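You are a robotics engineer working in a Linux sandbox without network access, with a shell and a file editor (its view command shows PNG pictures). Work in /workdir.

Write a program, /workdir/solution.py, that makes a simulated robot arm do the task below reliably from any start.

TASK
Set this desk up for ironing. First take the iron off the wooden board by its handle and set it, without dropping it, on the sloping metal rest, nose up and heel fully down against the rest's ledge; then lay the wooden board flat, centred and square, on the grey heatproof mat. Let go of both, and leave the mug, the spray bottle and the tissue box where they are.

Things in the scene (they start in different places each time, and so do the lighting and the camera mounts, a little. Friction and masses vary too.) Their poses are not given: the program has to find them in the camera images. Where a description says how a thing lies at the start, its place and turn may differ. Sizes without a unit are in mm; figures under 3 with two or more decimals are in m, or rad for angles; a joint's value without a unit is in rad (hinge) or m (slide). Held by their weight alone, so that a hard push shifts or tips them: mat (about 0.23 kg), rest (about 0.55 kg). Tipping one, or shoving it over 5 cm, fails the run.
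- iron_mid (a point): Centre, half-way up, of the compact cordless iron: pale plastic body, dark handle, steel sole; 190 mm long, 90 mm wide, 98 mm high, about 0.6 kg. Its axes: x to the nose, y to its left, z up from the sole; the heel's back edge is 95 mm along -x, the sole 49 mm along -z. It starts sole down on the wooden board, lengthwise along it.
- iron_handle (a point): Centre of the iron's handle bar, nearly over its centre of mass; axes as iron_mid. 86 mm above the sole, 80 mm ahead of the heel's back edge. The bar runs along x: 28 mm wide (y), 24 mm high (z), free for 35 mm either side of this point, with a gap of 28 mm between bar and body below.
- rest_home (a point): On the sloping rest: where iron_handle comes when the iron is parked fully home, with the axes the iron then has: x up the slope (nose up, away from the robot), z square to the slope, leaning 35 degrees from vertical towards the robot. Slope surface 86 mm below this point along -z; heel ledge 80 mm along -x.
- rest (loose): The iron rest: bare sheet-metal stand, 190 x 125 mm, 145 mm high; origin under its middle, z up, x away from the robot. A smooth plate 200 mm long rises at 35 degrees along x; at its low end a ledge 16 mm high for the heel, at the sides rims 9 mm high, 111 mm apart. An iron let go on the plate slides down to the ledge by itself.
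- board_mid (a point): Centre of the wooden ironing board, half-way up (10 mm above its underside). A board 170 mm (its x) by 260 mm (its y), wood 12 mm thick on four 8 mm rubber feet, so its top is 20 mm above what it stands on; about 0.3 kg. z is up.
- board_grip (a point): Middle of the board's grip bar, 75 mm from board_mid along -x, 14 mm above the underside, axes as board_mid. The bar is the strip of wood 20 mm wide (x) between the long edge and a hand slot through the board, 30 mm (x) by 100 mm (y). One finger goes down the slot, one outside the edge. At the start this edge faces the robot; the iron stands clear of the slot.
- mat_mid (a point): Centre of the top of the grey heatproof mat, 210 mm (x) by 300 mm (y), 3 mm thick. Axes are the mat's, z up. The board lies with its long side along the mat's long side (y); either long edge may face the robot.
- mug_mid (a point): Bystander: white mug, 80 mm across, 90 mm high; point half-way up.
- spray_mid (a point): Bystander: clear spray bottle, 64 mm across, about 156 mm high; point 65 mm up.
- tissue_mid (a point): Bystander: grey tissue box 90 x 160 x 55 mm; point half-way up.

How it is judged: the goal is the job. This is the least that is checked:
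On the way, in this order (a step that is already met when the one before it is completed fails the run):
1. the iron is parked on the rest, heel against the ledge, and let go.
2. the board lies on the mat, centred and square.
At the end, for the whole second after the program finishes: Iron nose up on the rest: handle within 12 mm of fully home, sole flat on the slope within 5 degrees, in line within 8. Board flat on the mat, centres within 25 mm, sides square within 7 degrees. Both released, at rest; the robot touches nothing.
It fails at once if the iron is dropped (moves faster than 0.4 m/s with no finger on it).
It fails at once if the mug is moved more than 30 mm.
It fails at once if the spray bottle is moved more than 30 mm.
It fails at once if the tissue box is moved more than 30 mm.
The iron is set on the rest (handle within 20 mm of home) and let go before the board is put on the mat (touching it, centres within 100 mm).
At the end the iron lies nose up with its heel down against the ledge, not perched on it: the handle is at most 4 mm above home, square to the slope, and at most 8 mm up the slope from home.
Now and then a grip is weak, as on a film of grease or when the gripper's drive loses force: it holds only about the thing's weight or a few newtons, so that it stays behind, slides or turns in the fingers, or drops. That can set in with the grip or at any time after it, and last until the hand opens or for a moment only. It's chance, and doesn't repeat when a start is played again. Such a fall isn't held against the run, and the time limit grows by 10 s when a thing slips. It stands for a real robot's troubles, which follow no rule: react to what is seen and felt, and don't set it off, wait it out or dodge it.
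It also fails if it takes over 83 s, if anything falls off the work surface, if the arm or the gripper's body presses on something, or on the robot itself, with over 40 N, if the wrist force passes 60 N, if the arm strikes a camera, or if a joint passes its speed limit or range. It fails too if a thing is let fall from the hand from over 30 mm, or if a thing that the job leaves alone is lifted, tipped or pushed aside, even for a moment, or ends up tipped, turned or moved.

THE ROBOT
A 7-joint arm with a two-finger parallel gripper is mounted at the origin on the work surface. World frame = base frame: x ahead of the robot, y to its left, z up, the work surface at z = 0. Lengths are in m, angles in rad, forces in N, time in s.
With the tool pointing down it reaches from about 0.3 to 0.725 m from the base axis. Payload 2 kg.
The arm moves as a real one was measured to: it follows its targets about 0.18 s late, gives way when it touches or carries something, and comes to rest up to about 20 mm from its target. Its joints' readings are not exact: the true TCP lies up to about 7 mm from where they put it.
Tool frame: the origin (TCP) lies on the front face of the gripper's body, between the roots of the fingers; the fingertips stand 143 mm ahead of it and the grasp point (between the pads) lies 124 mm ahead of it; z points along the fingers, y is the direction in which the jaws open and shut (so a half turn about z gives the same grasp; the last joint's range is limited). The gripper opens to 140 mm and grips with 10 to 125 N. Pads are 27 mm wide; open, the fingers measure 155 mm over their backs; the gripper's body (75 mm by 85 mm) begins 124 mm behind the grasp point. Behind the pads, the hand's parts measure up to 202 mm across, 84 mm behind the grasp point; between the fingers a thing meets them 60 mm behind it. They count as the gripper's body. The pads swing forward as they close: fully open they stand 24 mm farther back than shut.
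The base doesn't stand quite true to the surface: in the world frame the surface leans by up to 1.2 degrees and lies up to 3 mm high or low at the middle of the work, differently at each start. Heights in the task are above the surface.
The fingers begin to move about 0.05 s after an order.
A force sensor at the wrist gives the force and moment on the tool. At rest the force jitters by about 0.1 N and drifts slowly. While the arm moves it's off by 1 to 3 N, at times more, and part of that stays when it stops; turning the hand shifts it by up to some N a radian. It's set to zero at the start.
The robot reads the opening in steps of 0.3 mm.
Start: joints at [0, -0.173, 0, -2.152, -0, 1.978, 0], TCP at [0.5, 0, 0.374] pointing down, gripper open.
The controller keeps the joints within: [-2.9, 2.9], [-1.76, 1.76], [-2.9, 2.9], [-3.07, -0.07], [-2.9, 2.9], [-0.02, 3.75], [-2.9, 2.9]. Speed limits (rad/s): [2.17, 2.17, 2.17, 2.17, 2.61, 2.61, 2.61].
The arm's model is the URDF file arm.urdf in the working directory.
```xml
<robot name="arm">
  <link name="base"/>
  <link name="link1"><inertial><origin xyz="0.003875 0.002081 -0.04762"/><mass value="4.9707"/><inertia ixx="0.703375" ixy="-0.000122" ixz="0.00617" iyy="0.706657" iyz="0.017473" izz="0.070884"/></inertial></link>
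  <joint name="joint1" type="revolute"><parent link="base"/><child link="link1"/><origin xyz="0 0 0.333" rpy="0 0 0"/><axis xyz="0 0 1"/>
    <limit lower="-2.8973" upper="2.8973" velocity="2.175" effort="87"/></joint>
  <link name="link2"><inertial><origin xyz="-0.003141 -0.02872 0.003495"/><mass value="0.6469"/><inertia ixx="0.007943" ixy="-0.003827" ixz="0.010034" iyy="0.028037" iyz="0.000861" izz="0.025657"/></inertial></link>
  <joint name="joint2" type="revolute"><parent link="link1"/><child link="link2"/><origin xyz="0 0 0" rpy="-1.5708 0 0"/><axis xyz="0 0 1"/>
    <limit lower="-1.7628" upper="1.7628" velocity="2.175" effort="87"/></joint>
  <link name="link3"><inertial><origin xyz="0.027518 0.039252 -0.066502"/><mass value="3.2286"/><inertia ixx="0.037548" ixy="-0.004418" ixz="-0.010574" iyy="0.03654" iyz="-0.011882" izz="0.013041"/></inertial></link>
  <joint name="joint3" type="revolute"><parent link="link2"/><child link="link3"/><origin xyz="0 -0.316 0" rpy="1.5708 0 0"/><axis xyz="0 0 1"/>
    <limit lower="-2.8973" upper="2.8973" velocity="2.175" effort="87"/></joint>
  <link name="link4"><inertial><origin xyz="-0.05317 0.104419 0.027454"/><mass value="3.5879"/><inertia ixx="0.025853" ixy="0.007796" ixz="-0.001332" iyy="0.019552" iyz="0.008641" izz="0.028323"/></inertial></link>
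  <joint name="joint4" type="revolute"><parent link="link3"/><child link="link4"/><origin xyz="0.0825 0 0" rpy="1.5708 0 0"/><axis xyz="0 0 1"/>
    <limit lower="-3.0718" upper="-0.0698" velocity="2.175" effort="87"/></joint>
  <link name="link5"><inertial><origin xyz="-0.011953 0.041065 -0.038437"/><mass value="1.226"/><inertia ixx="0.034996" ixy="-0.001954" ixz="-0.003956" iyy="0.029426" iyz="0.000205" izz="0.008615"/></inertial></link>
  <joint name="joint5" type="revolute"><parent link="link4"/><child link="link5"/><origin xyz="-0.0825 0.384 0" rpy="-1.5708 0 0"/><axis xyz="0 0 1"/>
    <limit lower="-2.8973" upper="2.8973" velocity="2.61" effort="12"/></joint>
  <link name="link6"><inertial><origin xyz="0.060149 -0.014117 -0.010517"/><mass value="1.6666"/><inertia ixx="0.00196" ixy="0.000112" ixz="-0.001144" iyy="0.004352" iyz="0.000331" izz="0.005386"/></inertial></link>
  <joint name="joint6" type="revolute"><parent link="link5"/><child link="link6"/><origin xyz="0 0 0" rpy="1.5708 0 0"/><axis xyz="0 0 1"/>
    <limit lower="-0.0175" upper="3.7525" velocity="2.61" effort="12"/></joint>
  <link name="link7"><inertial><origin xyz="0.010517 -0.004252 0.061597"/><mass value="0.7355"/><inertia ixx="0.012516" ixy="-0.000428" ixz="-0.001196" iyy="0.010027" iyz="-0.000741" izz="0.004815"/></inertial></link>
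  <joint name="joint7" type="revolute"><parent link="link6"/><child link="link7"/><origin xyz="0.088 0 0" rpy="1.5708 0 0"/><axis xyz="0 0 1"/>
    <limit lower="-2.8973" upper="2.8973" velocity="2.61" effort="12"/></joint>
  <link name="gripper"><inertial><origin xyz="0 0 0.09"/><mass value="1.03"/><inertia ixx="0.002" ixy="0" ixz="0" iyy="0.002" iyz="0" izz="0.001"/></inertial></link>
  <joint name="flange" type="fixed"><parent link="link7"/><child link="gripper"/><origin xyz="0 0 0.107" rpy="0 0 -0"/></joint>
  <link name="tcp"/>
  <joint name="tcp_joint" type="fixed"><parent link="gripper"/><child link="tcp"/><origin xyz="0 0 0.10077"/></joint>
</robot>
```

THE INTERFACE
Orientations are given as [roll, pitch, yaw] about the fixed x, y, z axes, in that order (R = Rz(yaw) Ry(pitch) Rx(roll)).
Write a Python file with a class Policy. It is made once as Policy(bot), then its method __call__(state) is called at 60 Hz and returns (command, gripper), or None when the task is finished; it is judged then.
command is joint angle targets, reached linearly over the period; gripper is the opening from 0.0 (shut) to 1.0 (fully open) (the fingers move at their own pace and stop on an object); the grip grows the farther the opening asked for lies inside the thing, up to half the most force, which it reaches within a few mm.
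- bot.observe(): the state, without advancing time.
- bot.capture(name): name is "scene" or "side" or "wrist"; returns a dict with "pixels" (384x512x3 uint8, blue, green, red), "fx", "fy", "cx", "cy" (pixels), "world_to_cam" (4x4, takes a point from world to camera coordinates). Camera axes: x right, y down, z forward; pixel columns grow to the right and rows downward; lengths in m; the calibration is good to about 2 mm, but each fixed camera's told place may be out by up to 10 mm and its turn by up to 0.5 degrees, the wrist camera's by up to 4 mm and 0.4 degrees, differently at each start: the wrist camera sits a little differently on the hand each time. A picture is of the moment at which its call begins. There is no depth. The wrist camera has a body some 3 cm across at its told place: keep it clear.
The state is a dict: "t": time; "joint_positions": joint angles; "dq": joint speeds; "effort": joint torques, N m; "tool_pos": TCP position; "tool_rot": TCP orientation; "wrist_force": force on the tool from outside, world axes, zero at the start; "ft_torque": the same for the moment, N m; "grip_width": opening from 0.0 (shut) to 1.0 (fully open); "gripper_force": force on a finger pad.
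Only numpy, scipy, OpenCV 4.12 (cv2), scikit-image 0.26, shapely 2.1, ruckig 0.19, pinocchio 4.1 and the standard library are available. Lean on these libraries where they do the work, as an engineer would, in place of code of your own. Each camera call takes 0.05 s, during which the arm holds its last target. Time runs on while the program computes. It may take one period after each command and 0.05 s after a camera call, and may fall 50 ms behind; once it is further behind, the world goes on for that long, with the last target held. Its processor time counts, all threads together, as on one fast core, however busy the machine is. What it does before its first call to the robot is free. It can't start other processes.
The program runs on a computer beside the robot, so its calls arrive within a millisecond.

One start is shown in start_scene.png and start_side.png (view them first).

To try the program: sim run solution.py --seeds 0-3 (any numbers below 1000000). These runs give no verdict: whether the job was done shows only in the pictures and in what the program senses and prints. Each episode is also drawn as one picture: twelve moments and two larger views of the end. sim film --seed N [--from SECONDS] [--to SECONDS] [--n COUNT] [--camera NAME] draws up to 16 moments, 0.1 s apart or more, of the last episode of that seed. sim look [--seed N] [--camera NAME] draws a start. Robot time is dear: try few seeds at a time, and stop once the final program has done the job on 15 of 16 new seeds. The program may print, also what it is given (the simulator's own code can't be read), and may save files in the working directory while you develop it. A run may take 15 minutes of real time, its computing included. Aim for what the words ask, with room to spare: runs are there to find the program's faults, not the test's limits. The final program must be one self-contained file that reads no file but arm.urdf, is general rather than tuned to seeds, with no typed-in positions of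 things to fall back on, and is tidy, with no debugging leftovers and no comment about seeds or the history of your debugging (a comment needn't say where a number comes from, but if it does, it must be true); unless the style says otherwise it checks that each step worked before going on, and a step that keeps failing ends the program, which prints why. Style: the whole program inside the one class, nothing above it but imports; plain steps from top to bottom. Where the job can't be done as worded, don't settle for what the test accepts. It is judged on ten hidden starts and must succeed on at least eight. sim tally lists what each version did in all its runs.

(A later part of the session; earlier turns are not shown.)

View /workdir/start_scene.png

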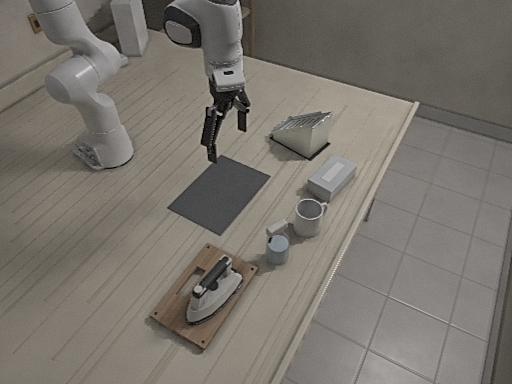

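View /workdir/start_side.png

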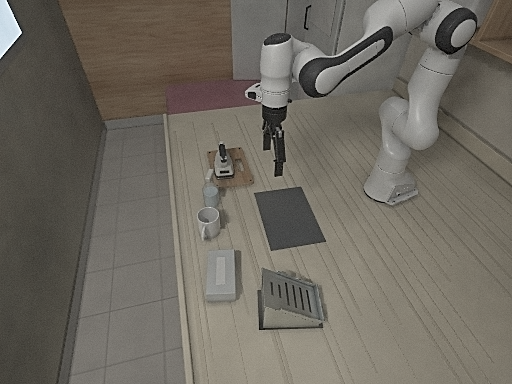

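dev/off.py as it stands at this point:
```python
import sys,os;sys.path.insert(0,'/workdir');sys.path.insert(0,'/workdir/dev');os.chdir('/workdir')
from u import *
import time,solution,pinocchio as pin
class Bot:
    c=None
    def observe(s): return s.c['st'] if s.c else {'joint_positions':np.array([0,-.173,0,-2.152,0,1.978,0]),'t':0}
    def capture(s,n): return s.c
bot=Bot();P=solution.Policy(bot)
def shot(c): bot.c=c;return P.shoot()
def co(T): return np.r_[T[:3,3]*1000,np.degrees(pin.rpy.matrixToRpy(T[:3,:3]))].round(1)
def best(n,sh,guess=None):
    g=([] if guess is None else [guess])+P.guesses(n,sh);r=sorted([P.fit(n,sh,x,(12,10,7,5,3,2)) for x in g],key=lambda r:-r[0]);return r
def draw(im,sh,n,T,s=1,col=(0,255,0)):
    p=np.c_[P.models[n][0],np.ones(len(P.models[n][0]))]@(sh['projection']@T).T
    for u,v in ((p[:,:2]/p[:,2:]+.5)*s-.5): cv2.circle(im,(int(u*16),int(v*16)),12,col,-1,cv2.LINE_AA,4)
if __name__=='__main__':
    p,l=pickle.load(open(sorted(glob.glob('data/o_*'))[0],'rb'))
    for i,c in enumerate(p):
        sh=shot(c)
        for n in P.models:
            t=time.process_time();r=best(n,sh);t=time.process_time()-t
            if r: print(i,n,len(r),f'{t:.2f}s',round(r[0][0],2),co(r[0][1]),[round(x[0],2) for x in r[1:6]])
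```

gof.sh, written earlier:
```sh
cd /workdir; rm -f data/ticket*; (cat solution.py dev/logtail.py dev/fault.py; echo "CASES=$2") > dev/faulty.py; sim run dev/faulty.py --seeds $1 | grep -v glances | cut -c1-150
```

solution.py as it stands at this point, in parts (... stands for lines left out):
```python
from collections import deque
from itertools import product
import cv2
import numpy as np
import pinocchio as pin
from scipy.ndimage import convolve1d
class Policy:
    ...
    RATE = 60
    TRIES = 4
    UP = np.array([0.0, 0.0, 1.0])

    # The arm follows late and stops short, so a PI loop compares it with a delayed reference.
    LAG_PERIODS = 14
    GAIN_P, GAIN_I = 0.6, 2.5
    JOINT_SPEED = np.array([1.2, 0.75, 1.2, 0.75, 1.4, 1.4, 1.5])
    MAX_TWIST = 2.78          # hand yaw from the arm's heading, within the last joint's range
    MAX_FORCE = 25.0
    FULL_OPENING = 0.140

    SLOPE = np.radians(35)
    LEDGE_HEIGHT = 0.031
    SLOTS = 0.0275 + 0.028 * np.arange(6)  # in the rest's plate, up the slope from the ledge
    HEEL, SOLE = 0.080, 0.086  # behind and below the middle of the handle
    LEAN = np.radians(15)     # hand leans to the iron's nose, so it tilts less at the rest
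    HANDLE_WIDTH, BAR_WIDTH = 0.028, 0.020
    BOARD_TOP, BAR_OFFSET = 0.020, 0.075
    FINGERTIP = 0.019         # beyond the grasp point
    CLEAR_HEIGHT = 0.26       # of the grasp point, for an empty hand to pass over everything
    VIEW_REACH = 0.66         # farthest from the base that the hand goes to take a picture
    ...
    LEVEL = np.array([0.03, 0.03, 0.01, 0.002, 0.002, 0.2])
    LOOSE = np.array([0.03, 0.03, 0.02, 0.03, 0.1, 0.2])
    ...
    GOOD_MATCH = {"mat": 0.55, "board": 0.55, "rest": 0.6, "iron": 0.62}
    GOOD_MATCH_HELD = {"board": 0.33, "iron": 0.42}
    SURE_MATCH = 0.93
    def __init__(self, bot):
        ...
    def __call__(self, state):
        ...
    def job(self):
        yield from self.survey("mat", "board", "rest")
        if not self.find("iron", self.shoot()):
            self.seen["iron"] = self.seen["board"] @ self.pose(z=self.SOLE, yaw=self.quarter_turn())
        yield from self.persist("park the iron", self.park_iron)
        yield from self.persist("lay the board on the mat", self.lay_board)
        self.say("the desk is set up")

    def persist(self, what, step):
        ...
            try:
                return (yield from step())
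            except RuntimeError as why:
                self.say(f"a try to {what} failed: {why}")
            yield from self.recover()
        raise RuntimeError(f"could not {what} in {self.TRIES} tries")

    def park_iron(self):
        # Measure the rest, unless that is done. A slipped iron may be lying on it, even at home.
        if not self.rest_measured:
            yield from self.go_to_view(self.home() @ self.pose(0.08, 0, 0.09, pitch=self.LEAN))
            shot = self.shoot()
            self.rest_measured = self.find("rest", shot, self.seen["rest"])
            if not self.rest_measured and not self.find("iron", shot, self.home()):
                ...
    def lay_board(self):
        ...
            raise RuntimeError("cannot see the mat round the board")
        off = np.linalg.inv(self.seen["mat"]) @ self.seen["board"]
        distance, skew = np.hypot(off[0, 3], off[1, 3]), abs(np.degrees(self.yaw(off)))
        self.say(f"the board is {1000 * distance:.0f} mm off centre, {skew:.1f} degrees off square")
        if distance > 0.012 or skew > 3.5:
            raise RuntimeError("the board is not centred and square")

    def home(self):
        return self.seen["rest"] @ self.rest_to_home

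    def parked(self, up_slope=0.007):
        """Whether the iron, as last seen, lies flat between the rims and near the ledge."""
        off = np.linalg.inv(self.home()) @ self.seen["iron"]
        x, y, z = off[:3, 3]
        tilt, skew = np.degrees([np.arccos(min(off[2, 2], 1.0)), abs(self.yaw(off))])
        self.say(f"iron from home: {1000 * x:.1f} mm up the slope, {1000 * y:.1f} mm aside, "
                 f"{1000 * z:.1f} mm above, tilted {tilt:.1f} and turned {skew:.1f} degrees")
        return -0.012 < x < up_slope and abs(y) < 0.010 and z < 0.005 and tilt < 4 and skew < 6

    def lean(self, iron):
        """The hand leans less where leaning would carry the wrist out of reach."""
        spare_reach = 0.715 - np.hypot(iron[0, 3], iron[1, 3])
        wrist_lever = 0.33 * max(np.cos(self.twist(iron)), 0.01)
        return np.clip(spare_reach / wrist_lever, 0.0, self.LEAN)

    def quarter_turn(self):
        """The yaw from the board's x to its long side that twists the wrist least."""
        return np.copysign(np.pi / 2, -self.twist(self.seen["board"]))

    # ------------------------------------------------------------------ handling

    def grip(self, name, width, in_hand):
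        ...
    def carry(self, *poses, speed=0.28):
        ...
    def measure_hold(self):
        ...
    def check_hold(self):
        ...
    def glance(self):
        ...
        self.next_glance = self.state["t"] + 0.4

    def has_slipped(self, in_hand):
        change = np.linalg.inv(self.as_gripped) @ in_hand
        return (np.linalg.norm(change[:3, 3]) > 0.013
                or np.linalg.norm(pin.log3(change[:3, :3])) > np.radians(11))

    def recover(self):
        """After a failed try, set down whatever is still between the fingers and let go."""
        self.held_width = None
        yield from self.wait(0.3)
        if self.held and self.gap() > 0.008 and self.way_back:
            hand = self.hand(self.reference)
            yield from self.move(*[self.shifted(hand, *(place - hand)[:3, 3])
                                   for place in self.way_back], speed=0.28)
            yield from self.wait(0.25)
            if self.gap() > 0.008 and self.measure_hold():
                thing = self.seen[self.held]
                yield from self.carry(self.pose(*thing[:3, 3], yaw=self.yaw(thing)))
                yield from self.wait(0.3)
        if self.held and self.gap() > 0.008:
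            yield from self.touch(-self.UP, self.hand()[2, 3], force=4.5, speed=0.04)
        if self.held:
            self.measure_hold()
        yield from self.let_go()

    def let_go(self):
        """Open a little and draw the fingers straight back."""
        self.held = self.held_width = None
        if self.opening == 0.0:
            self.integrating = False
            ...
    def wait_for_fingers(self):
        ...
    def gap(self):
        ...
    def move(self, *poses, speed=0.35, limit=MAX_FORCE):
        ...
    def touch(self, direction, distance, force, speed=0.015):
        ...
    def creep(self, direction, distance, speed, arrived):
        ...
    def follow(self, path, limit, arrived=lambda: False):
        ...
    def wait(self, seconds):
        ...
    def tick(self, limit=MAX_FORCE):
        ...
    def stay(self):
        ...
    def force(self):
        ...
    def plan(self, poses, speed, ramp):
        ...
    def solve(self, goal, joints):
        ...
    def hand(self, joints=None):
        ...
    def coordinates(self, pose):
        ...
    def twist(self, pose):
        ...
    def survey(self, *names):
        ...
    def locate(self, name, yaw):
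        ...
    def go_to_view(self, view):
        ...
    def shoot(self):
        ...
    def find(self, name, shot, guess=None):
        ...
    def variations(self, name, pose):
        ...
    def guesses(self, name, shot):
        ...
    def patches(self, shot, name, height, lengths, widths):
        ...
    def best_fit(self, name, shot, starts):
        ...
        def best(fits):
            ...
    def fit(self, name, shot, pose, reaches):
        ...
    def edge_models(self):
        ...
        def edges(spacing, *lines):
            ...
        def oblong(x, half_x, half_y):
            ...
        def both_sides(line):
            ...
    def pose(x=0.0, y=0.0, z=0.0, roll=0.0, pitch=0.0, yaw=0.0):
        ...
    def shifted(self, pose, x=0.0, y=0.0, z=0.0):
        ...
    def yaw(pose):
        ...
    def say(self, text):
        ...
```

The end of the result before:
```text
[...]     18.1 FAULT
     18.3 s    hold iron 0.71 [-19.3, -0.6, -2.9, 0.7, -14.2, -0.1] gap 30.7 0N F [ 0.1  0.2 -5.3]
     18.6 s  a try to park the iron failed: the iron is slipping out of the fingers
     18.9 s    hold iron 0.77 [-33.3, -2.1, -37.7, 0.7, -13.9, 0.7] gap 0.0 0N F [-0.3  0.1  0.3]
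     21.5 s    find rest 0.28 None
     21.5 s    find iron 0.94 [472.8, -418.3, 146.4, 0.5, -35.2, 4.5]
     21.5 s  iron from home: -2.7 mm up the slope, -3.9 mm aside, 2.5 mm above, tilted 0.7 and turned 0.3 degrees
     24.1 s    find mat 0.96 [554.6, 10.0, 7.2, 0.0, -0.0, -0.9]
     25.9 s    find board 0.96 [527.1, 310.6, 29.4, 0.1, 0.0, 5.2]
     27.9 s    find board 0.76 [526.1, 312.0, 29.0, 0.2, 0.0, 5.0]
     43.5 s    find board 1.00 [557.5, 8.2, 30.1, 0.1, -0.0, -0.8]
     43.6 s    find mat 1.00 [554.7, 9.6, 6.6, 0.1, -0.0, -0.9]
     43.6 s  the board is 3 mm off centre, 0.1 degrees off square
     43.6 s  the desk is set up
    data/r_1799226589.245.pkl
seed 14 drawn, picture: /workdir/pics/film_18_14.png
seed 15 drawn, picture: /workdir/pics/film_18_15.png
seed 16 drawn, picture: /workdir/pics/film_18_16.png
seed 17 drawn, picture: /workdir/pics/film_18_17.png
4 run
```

```bash
cd /workdir; python3 - <<'E'
s=open('solution.py').read()
def rep(a,b):
    global s
    assert a in s,a
    s=s.replace(a,b)
def between(a,b,new):
    global s
    i=s.index(a);j=s.index(b,i);s=s[:i]+new+s[j:]
between('    def park_iron','    def home(self)','''    # ------------------------------------------------------------------ the iron

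    def park_iron(self):
        # The hand looks at the rest in the attitude it will park in, so camera errors cancel.
        # After a slip the iron may be lying on the rest and hiding it, perhaps even at home.
        if not self.rest_measured:
            yield from self.go_to_view(self.home() @ self.pose(0.08, 0, 0.09, pitch=self.LEAN))
            self.rest_measured = self.find("rest", self.shoot(), self.seen["rest"])
        if self.rest_measured:
            yield from self.locate("iron", yaw=self.yaw(self.seen["iron"]))
        elif not self.find("iron", self.shoot(), self.home()):
            raise RuntimeError("cannot make out the rest from close by")
        if self.on_rest() and self.parked():
            return
        yield from self.grip_iron()
        yield from self.bring_iron_over_rest()
        yield from self.seat_iron()

    def grip_iron(self):
        # Gripping ahead of the middle lessens the twist on the pads once the nose is raised.
        grip = self.pose(x=0.015, z=-0.005, pitch=self.lean(self.seen["iron"]))
        self.opening = 0.070
        yield from self.move(self.seen["iron"] @ self.pose(z=0.075) @ grip)
        yield from self.wait(0.3)
        if not self.find("iron", self.shoot(), self.seen["iron"]):
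            raise RuntimeError("lost sight of the iron")
        iron = self.seen["iron"]
        yield from self.move(iron @ self.pose(z=0.04) @ grip, iron @ grip, speed=0.08, limit=10)
        yield from self.wait(0.3)
        yield from self.grip("iron", self.HANDLE_WIDTH, np.linalg.inv(grip))

    def bring_iron_over_rest(self):
        # The iron travels low, over the mat's near half, and comes onto the rest from the side.
        home, mat, on_rest = self.home(), self.seen["mat"], self.on_rest()
        hover = self.pose(x=0.016, z=0.035)
        aside = self.pose(y=np.copysign(0.15, (np.linalg.inv(home) @ mat)[1, 3]))
        over_mat = self.pose(mat[0, 3] - 0.05, mat[1, 3], mat[2, 3] + self.SOLE + 0.06,
                             yaw=self.yaw(home))
        off_rest = [self.shifted(home @ hover, z=0.05),
                    self.shifted(home @ hover @ aside, z=0.05), over_mat]

        # Lift it.
        lifted = self.seen["iron"] @ self.pose(z=0.04)
        self.way_back = off_rest if on_rest else []
        yield from self.carry(lifted, speed=0.1)
        yield from self.wait(0.2)
        self.check_hold()

        # Draw it in towards the robot, away from the bystanders, before it is turned.
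        if not on_rest:
            drawn_in = self.shifted(lifted, x=min(0.0, over_mat[0, 3] - lifted[0, 3]))
            self.way_back = [over_mat]
            yield from self.carry(drawn_in, over_mat, home @ hover @ aside)
            self.check_hold()

        # If the iron was hiding the rest, it may also have shifted it: measure it afresh.
        self.way_back = off_rest
        if not self.rest_measured:
            yield from self.carry(home @ aside @ self.pose(x=0.11, z=0.07))
            yield from self.wait(0.3)
            if not self.find("rest", self.shoot(), self.seen["rest"]):
                raise RuntimeError("cannot make out the rest past the iron")

        # From here on, a grip that weakens is best met by carrying on and setting it down.
        self.rest_measured = self.needs_firm_grip = False
        yield from self.carry(self.home() @ hover, speed=0.18)
        yield from self.wait(0.25)
        self.check_hold()

    def seat_iron(self):
        # Lower the sole onto the plate.
        home = self.home()
        yield from self.carry(home @ self.pose(x=0.016, z=0.013), speed=0.06)
        yield from self.wait(0.4)
        yield from self.touch(-home[:3, 2], 0.025, force=3.5)
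        if not (self.measure_hold() and self.parked(up_slope=0.03)):
            raise RuntimeError("the sole is not down on the plate")

        # Slide the heel down to the ledge.
        yield from self.touch(-home[:3, 0], 0.030, force=3.5)
        if not (self.measure_hold() and self.parked()):
            raise RuntimeError("the heel is not against the ledge")

        # Let go and see that it has stayed.
        yield from self.let_go()
        yield from self.wait(0.3)
        if not (self.find("iron", self.shoot(), home) and self.parked()):
            raise RuntimeError("the iron is not home after letting go")

''')
between('    def parked(','    def lean(','''    def on_rest(self):
        """Whether the iron, as last seen, is anywhere on the rest."""
        off = np.linalg.inv(self.home()) @ self.seen["iron"]
        return np.all(np.abs(off[:3, 3]) < (0.12, 0.07, 0.07))

    def parked(self, up_slope=0.007):
        """Whether the iron, as last seen, lies flat between the rims and near the ledge."""
        off = np.linalg.inv(self.home()) @ self.seen["iron"]
        x, y, z = off[:3, 3]
        tilt, skew = np.degrees([np.arccos(min(off[2, 2], 1.0)), abs(self.yaw(off))])
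        self.say(f"iron from home: {1000 * x:.1f} mm up the slope, {1000 * y:.1f} mm aside, "
                 f"{1000 * z:.1f} mm above, tilted {tilt:.1f} and turned {skew:.1f} degrees")
        return (-0.012 < x < up_slope and abs(y) < 0.010 and -0.009 < z < 0.006
                and tilt < 4 and skew < 6)

''')
rep('''    def quarter_turn(self):''','''    # ------------------------------------------------------------------ the board

    def lay_board(self):
        turn = self.quarter_turn()
        yield from self.locate("mat", yaw=self.yaw(self.seen["mat"]) + turn)
        yield from self.locate("board", yaw=self.yaw(self.seen["board"]) + turn)
        yield from self.grip_board(turn)
        yield from self.set_board_on_mat()
        yield from self.check_board(turn)

    def grip_board(self, turn):
        # Line up over the grip bar, and correct that from a closer picture if it is clear.
        grip = self.pose(x=-self.BAR_OFFSET, z=self.FINGERTIP - self.BOARD_TOP, yaw=turn)
        self.opening = 0.043
        yield from self.move(self.seen["board"] @ self.pose(z=0.12) @ grip,
                             self.seen["board"] @ self.pose(z=0.06) @ grip)
        yield from self.wait(0.3)
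        self.find("board", self.shoot(), self.seen["board"])
        board = self.seen["board"]
        yield from self.move(board @ self.pose(z=0.03) @ grip, speed=0.06)
        yield from self.wait(0.4)

        # One finger goes down the slot, one outside the edge, until they feel the surface.
        felt = yield from self.touch(-self.UP, 0.045, force=4.0, speed=0.022)
        floor = self.hand()[2, 3]
        if not felt or floor > (board @ grip)[2, 3] + 0.011:
            raise RuntimeError("the fingers did not get down beside the grip bar")
        yield from self.creep(self.UP, 0.015, 0.02, lambda: self.hand()[2, 3] > floor + 0.0015)
        yield from self.grip("board", self.BAR_WIDTH, np.linalg.inv(self.hand()) @ board)

    def set_board_on_mat(self):
        # Lift it.
        board, laid = self.seen["board"], self.seen["mat"] @ self.pose(z=self.BOARD_TOP)
        lifted, above = self.shifted(board, z=0.03), self.shifted(laid, z=0.03)
        yield from self.carry(lifted, speed=0.08)
        yield from self.wait(0.2)
        self.check_hold()

        # Square it while drawing it in, away from the bystanders, then bring it over the mat.
        drawn_in = self.pose(min(board[0, 3], laid[0, 3]) - 0.03, board[1, 3],
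                             max(lifted[2, 3], above[2, 3]), yaw=self.yaw(laid))
        yield from self.carry(drawn_in, above, speed=0.18)
        self.check_hold()

        # Lower it until the mat takes its weight, and let go.
        self.needs_firm_grip = False
        yield from self.carry(self.shifted(laid, z=0.014), speed=0.06)
        yield from self.wait(0.4)
        if not (yield from self.touch(-self.UP, 0.035, force=4.5)):
            raise RuntimeError("the board did not come down on the mat")
        self.measure_hold()
        yield from self.let_go()

    def check_board(self, turn):
        yield from self.locate("board", yaw=self.yaw(self.seen["mat"]) + turn)
        if not self.find("mat", self.shoot(), self.seen["mat"]):
            raise RuntimeError("cannot see the mat round the board")
        off = np.linalg.inv(self.seen["mat"]) @ self.seen["board"]
        distance, skew = np.hypot(off[0, 3], off[1, 3]), abs(np.degrees(self.yaw(off)))
        self.say(f"the board is {1000 * distance:.0f} mm off centre, {skew:.1f} degrees off square")
        if distance > 0.012 or skew > 3.5:
            raise RuntimeError("the board is not centred and square")

    def quarter_turn(self):''')
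rep('''self.park_iron)
''','''self.park_iron)
        self.say("the iron is parked")
''')
rep("force=4.5, speed=0.04","force=4.5, speed=0.03")
rep("SLOTS = 0.0275","SLOTS = 0.028")
open('solution.py','w').write(s)
E
cat > dev/reach.py <<'E'
from off import *
from collections import Counter
from multiprocessing import Pool
class M(solution.Policy):
    def shoot(s): return None
    def find(s,n,sh,g=None):
        if n=='rest' and s.hide and not s.held: return False
        s.seen[n]=s.true[n];return True
    def parked(s,**k): return s.held or not s.hide
    def measure_hold(s): s.seen[s.held]=s.hand()@s.in_hand;return True
    def glance(s): pass
    def check_hold(s):
        s.n+=1
        if s.n==s.fail:
            if s.lost:
                s.w=0;T=s.hand()@s.in_hand
                if s.n==3: s.true['iron']=s.home()@s.pose(0,.005,.008,yaw=.3);s.hide=True
                else: s.true[s.held]=s.pose(*T[:2,3],s.true[s.held][2,3],yaw=s.yaw(T))
            raise RuntimeError('INJ')
    def grip(s,n,w,ih):
        s.w=w;yield from super().grip(n,w,ih);s.hide=False
    def touch(s,d,dist,force,speed=.015):
        if dist>.05 or s.held_width is None and s.held: dist=(s.hand()@s.in_hand)[2,3]-(.089 if s.held=='iron' else .02)
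        else: dist*=.6
        yield from s.move(s.shifted(s.hand(s.reference),*(d*dist)),speed=speed);return True
    def say(s,t):
        if ('fail' in t or 'stop' in t) and 'INJ' not in t: s.bad=t
    def let_go(s):
        if s.held and s.w: s.true[s.held]=s.hand()@s.in_hand
        yield from super().let_go()
def run(k):
    rng=np.random.default_rng(k)
    p=M(Bot());p.bad=None;p.hide=False;p.n=0;p.fail=k%6;p.lost=k//6%2;p.w=.1;sg=rng.choice([-1,1]);U=rng.uniform
    while 1:
        b=p.pose(U(.42,.63),sg*U(.24,.48),.02,yaw=U(-.65,.65));ir=b@p.pose(U(-.01,.03),U(-.03,.03),.086,yaw=rng.choice([-1,1])*np.pi/2+U(-.15,.15))
        if np.hypot(*ir[:2,3])<.725:break
    p.true=dict(board=b,mat=p.pose(U(.44,.61),U(-.12,.13),.003,yaw=U(-.15,.15)),rest=p.pose(U(.47,.58),-sg*U(.33,.43),0,yaw=U(-.3,.3))@p.pose(x=-.081),iron=ir)
    Q=[];st=dict(joint_positions=p.reference,t=0,wrist_force=np.zeros(3),grip_width=.5,gripper_force=60)
    while p(st) is not None and not p.bad:
        Q.append(p.reference);st=dict(st,joint_positions=p.reference,t=len(Q)/60,grip_width=(p.opening or p.w)/.14)
    Q=np.array(Q)
    if p.bad: print(k,p.fail,p.lost,round(len(Q)/60,1),p.bad,co(ir)[[0,1,5]],co(p.true['rest'])[[0,1,5]],co(p.true['mat'])[[0,1]])
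    return np.r_[len(Q)/60,abs(np.diff(Q,axis=0)).max()*60,Q.min(0),Q.max(0)]
with Pool(4) as Z: out=np.array(Z.map(run,range(600)))
print(out.min(0).round(2));print(out.max(0).round(2));print([out[k::12,0].max().round() for k in range(12)])
E
cd dev; OMP_NUM_THREADS=1 python3 reach.py | cut -c1-220 | tail -50
```

```text
207 3 0 18.8 stopping: [0.37 0.08 0.27] is out of reach [ 546.4 -451.2  -78.5] [443.1 383.7   3.5] [488.6  45.7]
[18.78  0.89 -1.05 -0.69  0.   -3.03 -1.12  1.31 -2.78  0.48  0.07  0.   -1.43  0.    2.52  0.  ]
[69.68  1.5  -0.49 -0.2   0.   -2.35 -0.    1.47 -0.    1.04  0.78  0.   -0.76  1.09  3.21  2.78]
[np.float64(48.0), np.float64(59.0), np.float64(64.0), np.float64(70.0), np.float64(63.0), np.float64(64.0), np.float64(48.0), np.float64(57.0), np.float64(59.0), np.float64(59.0), np.float64(62.0), np.float64(63.0)]
```

```bash
cd /workdir; python3 - <<'E'
s=open('solution.py').read()
i=s.index('    def recover');j=s.index('    def let_go')
s=s[:i]+'''    def recover(self):
        """After a failed try, set down whatever is still between the fingers and let go."""
        self.held_width = None
        yield from self.wait(0.3)
        if self.held:
            self.measure_hold()
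            if self.way_back and self.gap() > self.EMPTY_GAP:
                # The hand keeps its attitude until the thing is clear, and then levels it.
                hand = self.hand(self.reference)
                clear = [self.shifted(hand, *(place - hand)[:3, 3]) for place in self.way_back[:-1]]
                level = self.way_back[-1] @ np.linalg.inv(self.in_hand)
                yield from self.move(*clear, level, speed=0.28)
                yield from self.wait(0.4)
            if self.gap() > self.EMPTY_GAP:
                yield from self.touch(-self.UP, self.hand()[2, 3], force=4.5, speed=0.03)
            self.measure_hold()
        yield from self.let_go()

'''+s[j:]
s=s.replace('''    FULL_OPENING = 0.140
''','''    FULL_OPENING = 0.140
    EMPTY_GAP = 0.008         # fingers closer than this hold nothing
''')
open('solution.py','w').write(s)
E
(cd dev; OMP_NUM_THREADS=1 python3 reach.py | cut -c1-220 | tail -8); sh dev/gof.sh 18-20 "[('iron','rest',0.9,'drop'),('iron','rest',1.05,'drop'),('iron','rest',1.8,'fake')]" | grep -v "touch\|hold board"
```

```text
[43.58  0.89 -1.05 -0.65  0.   -2.86 -1.07  1.31 -2.78  0.48  0.07  0.   -1.43  0.    2.52  0.  ]
[68.3   1.5  -0.49 -0.2   0.   -2.35 -0.    1.47 -0.    1.04  0.78  0.   -0.76  1.08  3.07  2.78]
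[np.float64(48.0), np.float64(59.0), np.float64(63.0), np.float64(68.0), np.float64(63.0), np.float64(64.0), np.float64(48.0), np.float64(57.0), np.float64(59.0), np.float64(59.0), np.float64(62.0), np.float64(63.0)]
seed 18: ran (63.96 s, 1.49 s of it while the program computed)
  peaks (forces smoothed over 0.04 s; joint_speed as a share of its limit): {'wrist_N': 8.12, 'joint_speed': 0.51}
  printed:
    CASE ('iron', 'rest', 1.05, 'drop')
      1.9 s    find mat 1.00 [443.9, -73.9, 4.4, 0.0, -0.0, -4.9]
      1.9 s    find board 0.61 [533.9, 399.0, 25.9, -0.0, -0.0, 22.9]
      1.9 s    find rest 1.00 [455.9, -420.5, -2.9, 0.0, -0.0, 8.8]
      2.1 s    find iron 0.81 [559.9, 400.5, 108.6, -1.7, -0.6, 111.0]
      5.0 s    find rest 1.00 [443.5, -416.1, 3.6, 0.0, -0.0, 9.2]
      8.5 s    find iron 0.96 [566.2, 403.5, 116.2, -1.3, -0.3, 110.6]
      9.8 s    find iron 0.95 [565.8, 403.9, 117.0, -0.7, 0.4, 110.6]
     13.6 s    hold iron 0.68 [-14.6, 0.2, -1.1, -0.4, -13.4, 0.3] gap 25.8 62N F [ 0.3 -0.4 -5.2]
     17.6 s    hold iron 0.72 [-14.8, -0.2, -2.5, 0.0, -13.1, 0.1] gap 25.8 62N F [ 0.4 -2.  -6.2]
    18.7 FAULT
     19.1 s  a try to park the iron failed: the iron is slipping out of the fingers
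     19.5 s    hold iron 0.40 [-14.8, -0.2, -2.5, 0.0, -13.1, 0.1] gap -0.0 1N F [-0.4 -0.9  1.2]
     19.5 s    hold iron 0.39 [-14.8, -0.2, -2.5, 0.0, -13.1, 0.1] gap -0.0 1N F [-0.4 -0.9  1.2]
     22.2 s    find rest 0.30 None
     22.3 s    find iron 0.94 [452.1, -403.1, 154.6, 6.0, -35.8, 8.9]
     22.3 s  iron from home: -2.5 mm up the slope, 11.4 mm aside, 6.2 mm above, tilted 5.8 and turned 0.3 degrees
     23.8 s    find iron 0.95 [451.0, -402.1, 154.4, 5.9, -36.3, 8.9]
     27.6 s    hold iron 0.64 [-15.9, 0.2, 0.1, -0.4, -14.6, 0.4] gap 26.0 61N F [ 0.4 -0.4 -5.6]
     29.4 s    find rest 1.00 [444.3, -416.9, 5.2, 0.0, -0.0, 8.9]
     31.3 s    hold iron 0.53 [-15.9, 0.2, -0.0, -0.7, -14.8, 0.5] gap 26.0 61N F [ 0.5 -0.1 -6. ]
     34.1 s    hold iron 0.56 [-15.7, 0.3, -0.5, -0.5, -14.9, 0.5] gap 26.0 62N F [-1.1 -0.1 -4.3]
     34.1 s  iron from home: 17.2 mm up the slope, -0.4 mm aside, 3.9 mm above, tilted 0.4 and turned 0.0 degrees
     36.8 s    hold iron 0.52 [-15.6, 0.3, -0.3, -0.6, -14.8, 0.5] gap 26.0 62N F [ 0.4 -0.5 -3.4]
     36.8 s  iron from home: -7.0 mm up the slope, -0.3 mm aside, 3.6 mm above, tilted 0.6 and turned 0.2 degrees
     38.7 s    find iron 0.89 [453.0, -414.9, 149.4, -1.3, -36.2, 9.4]
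     38.7 s  iron from home: -7.7 mm up the slope, 0.6 mm aside, 1.5 mm above, tilted 1.6 and turned 0.4 degrees
     38.7 s  the iron is parked
     41.1 s    find mat 1.00 [441.2, -66.8, 4.3, 0.0, -0.0, -4.8]
     43.5 s    find board 0.92 [542.6, 407.7, 25.5, -0.0, -0.0, 22.7]
     45.4 s    find board 0.78 [540.6, 409.0, 27.2, -0.0, -0.0, 22.8]
     62.4 s    find board 1.00 [444.7, -68.6, 27.3, 0.1, -0.0, -4.9]
     62.4 s    find mat 1.00 [441.4, -66.9, 4.4, 0.0, -0.0, -4.7]
     62.4 s  the board is 4 mm off centre, 0.1 degrees off square
     62.4 s  the desk is set up
    data/r_1799226947.280.pkl
seed 19: ran (70.61 s, 1.48 s of it while the program computed)
  peaks (forces smoothed over 0.04 s; joint_speed as a share of its limit): {'wrist_N': 8.26, 'joint_speed': 0.63}
  printed:
    CASE ('iron', 'rest', 1.8, 'fake')
      1.9 s    find mat 1.00 [600.2, -73.2, 2.9, 0.0, -0.0, -5.3]
      1.9 s    find board 0.95 [567.1, 255.8, 28.3, 0.0, 0.0, -15.8]
      1.9 s    find rest 1.00 [436.6, -363.4, -5.0, 0.0, -0.0, -1.6]
      2.1 s    find iron 0.95 [599.5, 272.0, 103.8, 0.6, 0.7, -106.8]
      4.6 s    find rest 1.00 [428.9, -361.8, -2.9, 0.0, -0.0, -1.3]
      7.8 s    find iron 1.00 [601.8, 275.6, 111.9, 0.7, 0.8, -106.7]
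      9.3 s    find iron 0.94 [602.5, 274.7, 112.0, 1.1, 0.8, -106.8]
     13.1 s    hold iron 0.69 [-14.9, -2.8, 1.1, 0.0, -15.1, -0.1] gap 26.0 61N F [ 0.2  0.3 -6. ]
     16.6 s    hold iron 0.70 [-15.2, -2.7, 1.2, 0.0, -14.8, -0.2] gap 26.0 61N F [-1.5 -1.7 -6.7]
     18.4 s    hold iron 0.68 [-15.1, -2.7, 1.6, -0.0, -14.7, -0.2] gap 26.0 61N F [ 0.2  0.2 -6.9]
    18.5 FAULT
     18.5 s  a try to park the iron failed: the iron is slipping out of the fingers
     18.8 s    hold iron 0.68 [-15.1, -2.8, 2.0, -0.0, -14.7, -0.3] gap 26.0 61N F [ 0.2  0.3 -7. ]
     24.5 s    hold iron 0.72 [-15.1, -2.7, 0.6, 0.2, -15.2, -0.0] gap 26.0 62N F [-0.4  0.1 -3. ]
     28.6 s    find rest 1.00 [428.7, -361.5, -3.2, 0.0, -0.0, -1.4]
     30.5 s    find iron 0.93 [549.2, -74.7, 92.8, 0.4, -0.8, -1.2]
     32.0 s    find iron 0.92 [549.6, -73.8, 92.2, 0.8, -0.9, -1.2]
     36.0 s    hold iron 0.72 [-15.3, -2.6, -1.6, 0.2, -15.0, -0.2] gap 26.0 62N F [ 0.2  0.2 -5.8]
     38.0 s    hold iron 0.71 [-15.2, -2.7, -1.3, 0.2, -14.6, -0.2] gap 26.0 62N F [-1.3 -0.9 -7.2]
     39.8 s    hold iron 0.68 [-15.3, -2.7, -1.2, 0.2, -14.5, -0.3] gap 26.0 62N F [ 0.1  0.4 -6.7]
     43.0 s    hold iron 0.72 [-15.2, -2.7, -1.4, 0.3, -14.6, -0.4] gap 26.0 62N F [-0.6  0.4 -5.8]
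     43.0 s  iron from home: 18.0 mm up the slope, -0.3 mm aside, -0.3 mm above, tilted 0.4 and turned 0.0 degrees
     45.0 s    hold iron 0.73 [-15.1, -2.7, -1.4, 0.2, -14.5, -0.3] gap 26.0 62N F [ 1.4 -0.1 -4.5]
     45.0 s  iron from home: 0.7 mm up the slope, -1.8 mm aside, -0.1 mm above, tilted 0.8 and turned 0.0 degrees
     46.9 s    find iron 0.93 [445.6, -363.8, 144.8, -0.0, -35.6, -1.6]
     46.9 s  iron from home: 1.0 mm up the slope, -1.9 mm aside, 0.1 mm above, tilted 0.6 and turned 0.2 degrees
     46.9 s  the iron is parked
     49.3 s    find mat 1.00 [604.1, -71.8, 2.5, 0.0, -0.0, -5.2]
     51.2 s    find board 1.00 [579.0, 262.4, 25.0, 0.0, -0.0, -15.8]
     53.2 s    find board 0.81 [578.2, 265.4, 25.0, 0.1, -0.0, -15.9]
     69.0 s    find board 1.00 [607.8, -75.8, 27.0, -0.0, -0.1, -5.0]
     69.0 s    find mat 1.00 [604.5, -72.0, 2.1, 0.0, -0.0, -5.2]
     69.0 s  the board is 5 mm off centre, 0.2 degrees off square
     69.0 s  the desk is set up
    data/r_1799226952.063.pkl
seed 20: ran (63.88 s, 1.74 s of it while the program computed)
  peaks (forces smoothed over 0.04 s; joint_speed as a share of its limit): {'wrist_N': 24.6, 'joint_speed': 0.6}
  printed:
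    CASE ('iron', 'rest', 0.9, 'drop')
      1.9 s    find mat 1.00 [536.7, -78.3, 6.5, -0.0, -0.0, 1.5]
      1.9 s    find board 0.70 [451.7, 399.9, 13.6, -0.0, 0.0, 9.4]
      1.9 s    find rest 1.00 [473.5, -376.0, 6.2, -0.0, -0.0, -6.6]
      2.1 s    find iron 0.80 [470.5, 407.4, 100.5, 1.1, -1.1, -76.0]
      4.7 s    find rest 1.00 [460.3, -374.3, 7.3, -0.0, -0.0, -6.1]
      7.9 s    find iron 0.99 [477.8, 413.1, 104.7, 0.5, -1.4, -76.0]
      9.2 s    find iron 0.94 [479.2, 413.0, 105.2, 1.1, -1.3, -76.1]
     13.0 s    hold iron 0.68 [-15.7, -1.1, 0.8, 0.2, -15.1, -0.2] gap 26.0 62N F [ 0.4 -0.3 -4.3]
     16.1 s    hold iron 0.59 [-16.0, -0.9, 0.2, 0.3, -14.9, -0.1] gap 26.0 62N F [-2.2 -0.8 -5.6]
    17.2 FAULT
     17.6 s  a try to park the iron failed: the iron is slipping out of the fingers
     17.9 s    hold iron 0.35 [-16.0, -0.9, 0.2, 0.3, -14.9, -0.1] gap -0.0 2N F [ 0.2 -0.2 -0.3]
     18.1 s    hold iron 0.34 [-16.0, -0.9, 0.2, 0.3, -14.9, -0.1] gap -0.0 1N F [ 0.2 -0.2 -0.3]
     20.6 s    find rest 0.31 None
     20.7 s    find iron 0.52 None
     20.7 s  a try to park the iron failed: cannot make out the rest from close by
     22.2 s    find rest 0.33 None
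     22.3 s    find iron 0.72 [491.4, -396.4, 154.2, -2.8, -36.3, -12.1]
     22.3 s  iron from home: 13.8 mm up the slope, -18.7 mm aside, -10.1 mm above, tilted 6.4 and turned 4.9 degrees
     23.8 s    find iron 0.68 [482.2, -393.5, 150.5, -2.7, -41.2, -11.5]
     26.7 s    hold iron 0.67 [-9.0, -0.2, 5.1, 3.2, -9.3, -0.2] gap 26.3 63N F [-0.5  0.2 -0.1]
     27.9 s    hold iron 0.67 [-9.3, -0.2, 6.0, 3.5, -9.4, -0.5] gap 26.3 63N F [-0.1  0.6 -4.9]
     29.8 s    find rest 1.00 [478.8, -394.4, 11.2, -0.0, -0.0, -8.3]
     31.8 s    hold iron 0.69 [-9.3, -0.2, 6.1, 3.6, -9.5, -0.4] gap 26.3 63N F [ 0.1  0.5 -5.2]
     34.9 s    hold iron 0.70 [-9.1, -0.2, 5.5, 3.5, -9.6, -0.2] gap 26.3 63N F [-1.1  0.6 -3.3]
     34.9 s  iron from home: 20.6 mm up the slope, -1.2 mm aside, -1.5 mm above, tilted 0.6 and turned 0.3 degrees
     37.3 s    hold iron 0.70 [-9.0, -0.2, 5.3, 3.5, -9.7, -0.1] gap 26.3 63N F [ 0.6 -0.  -2.8]
     37.3 s  iron from home: -4.6 mm up the slope, -0.8 mm aside, -1.0 mm above, tilted 0.9 and turned 0.5 degrees
     39.2 s    find iron 0.98 [492.5, -395.7, 153.5, -1.8, -36.2, -6.4]
     39.2 s  iron from home: -4.9 mm up the slope, 0.7 mm aside, -2.7 mm above, tilted 1.3 and turned 1.5 degrees
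     39.2 s  the iron is parked
     41.4 s    find mat 1.00 [535.0, -73.0, 4.9, -0.0, -0.0, 1.5]
     43.8 s    find board 1.00 [462.6, 411.5, 16.2, -0.0, -0.0, 9.4]
     45.7 s    find board 0.77 [460.3, 412.5, 17.5, -0.1, -0.0, 9.4]
     62.2 s    find board 1.00 [539.5, -74.8, 28.0, -0.2, -0.2, 1.4]
     62.2 s    find mat 1.00 [535.3, -73.3, 4.5, -0.0, -0.0, 1.5]
     62.2 s  the board is 5 mm off centre, 0.1 degrees off square
     62.2 s  the desk is set up
    data/r_1799226944.206.pkl
seed 18 drawn, picture: /workdir/pics/film_21_18.png
seed 19 drawn, picture: /workdir/pics/film_21_19.png
seed 20 drawn, picture: /workdir/pics/film_21_20.png
3 run
```

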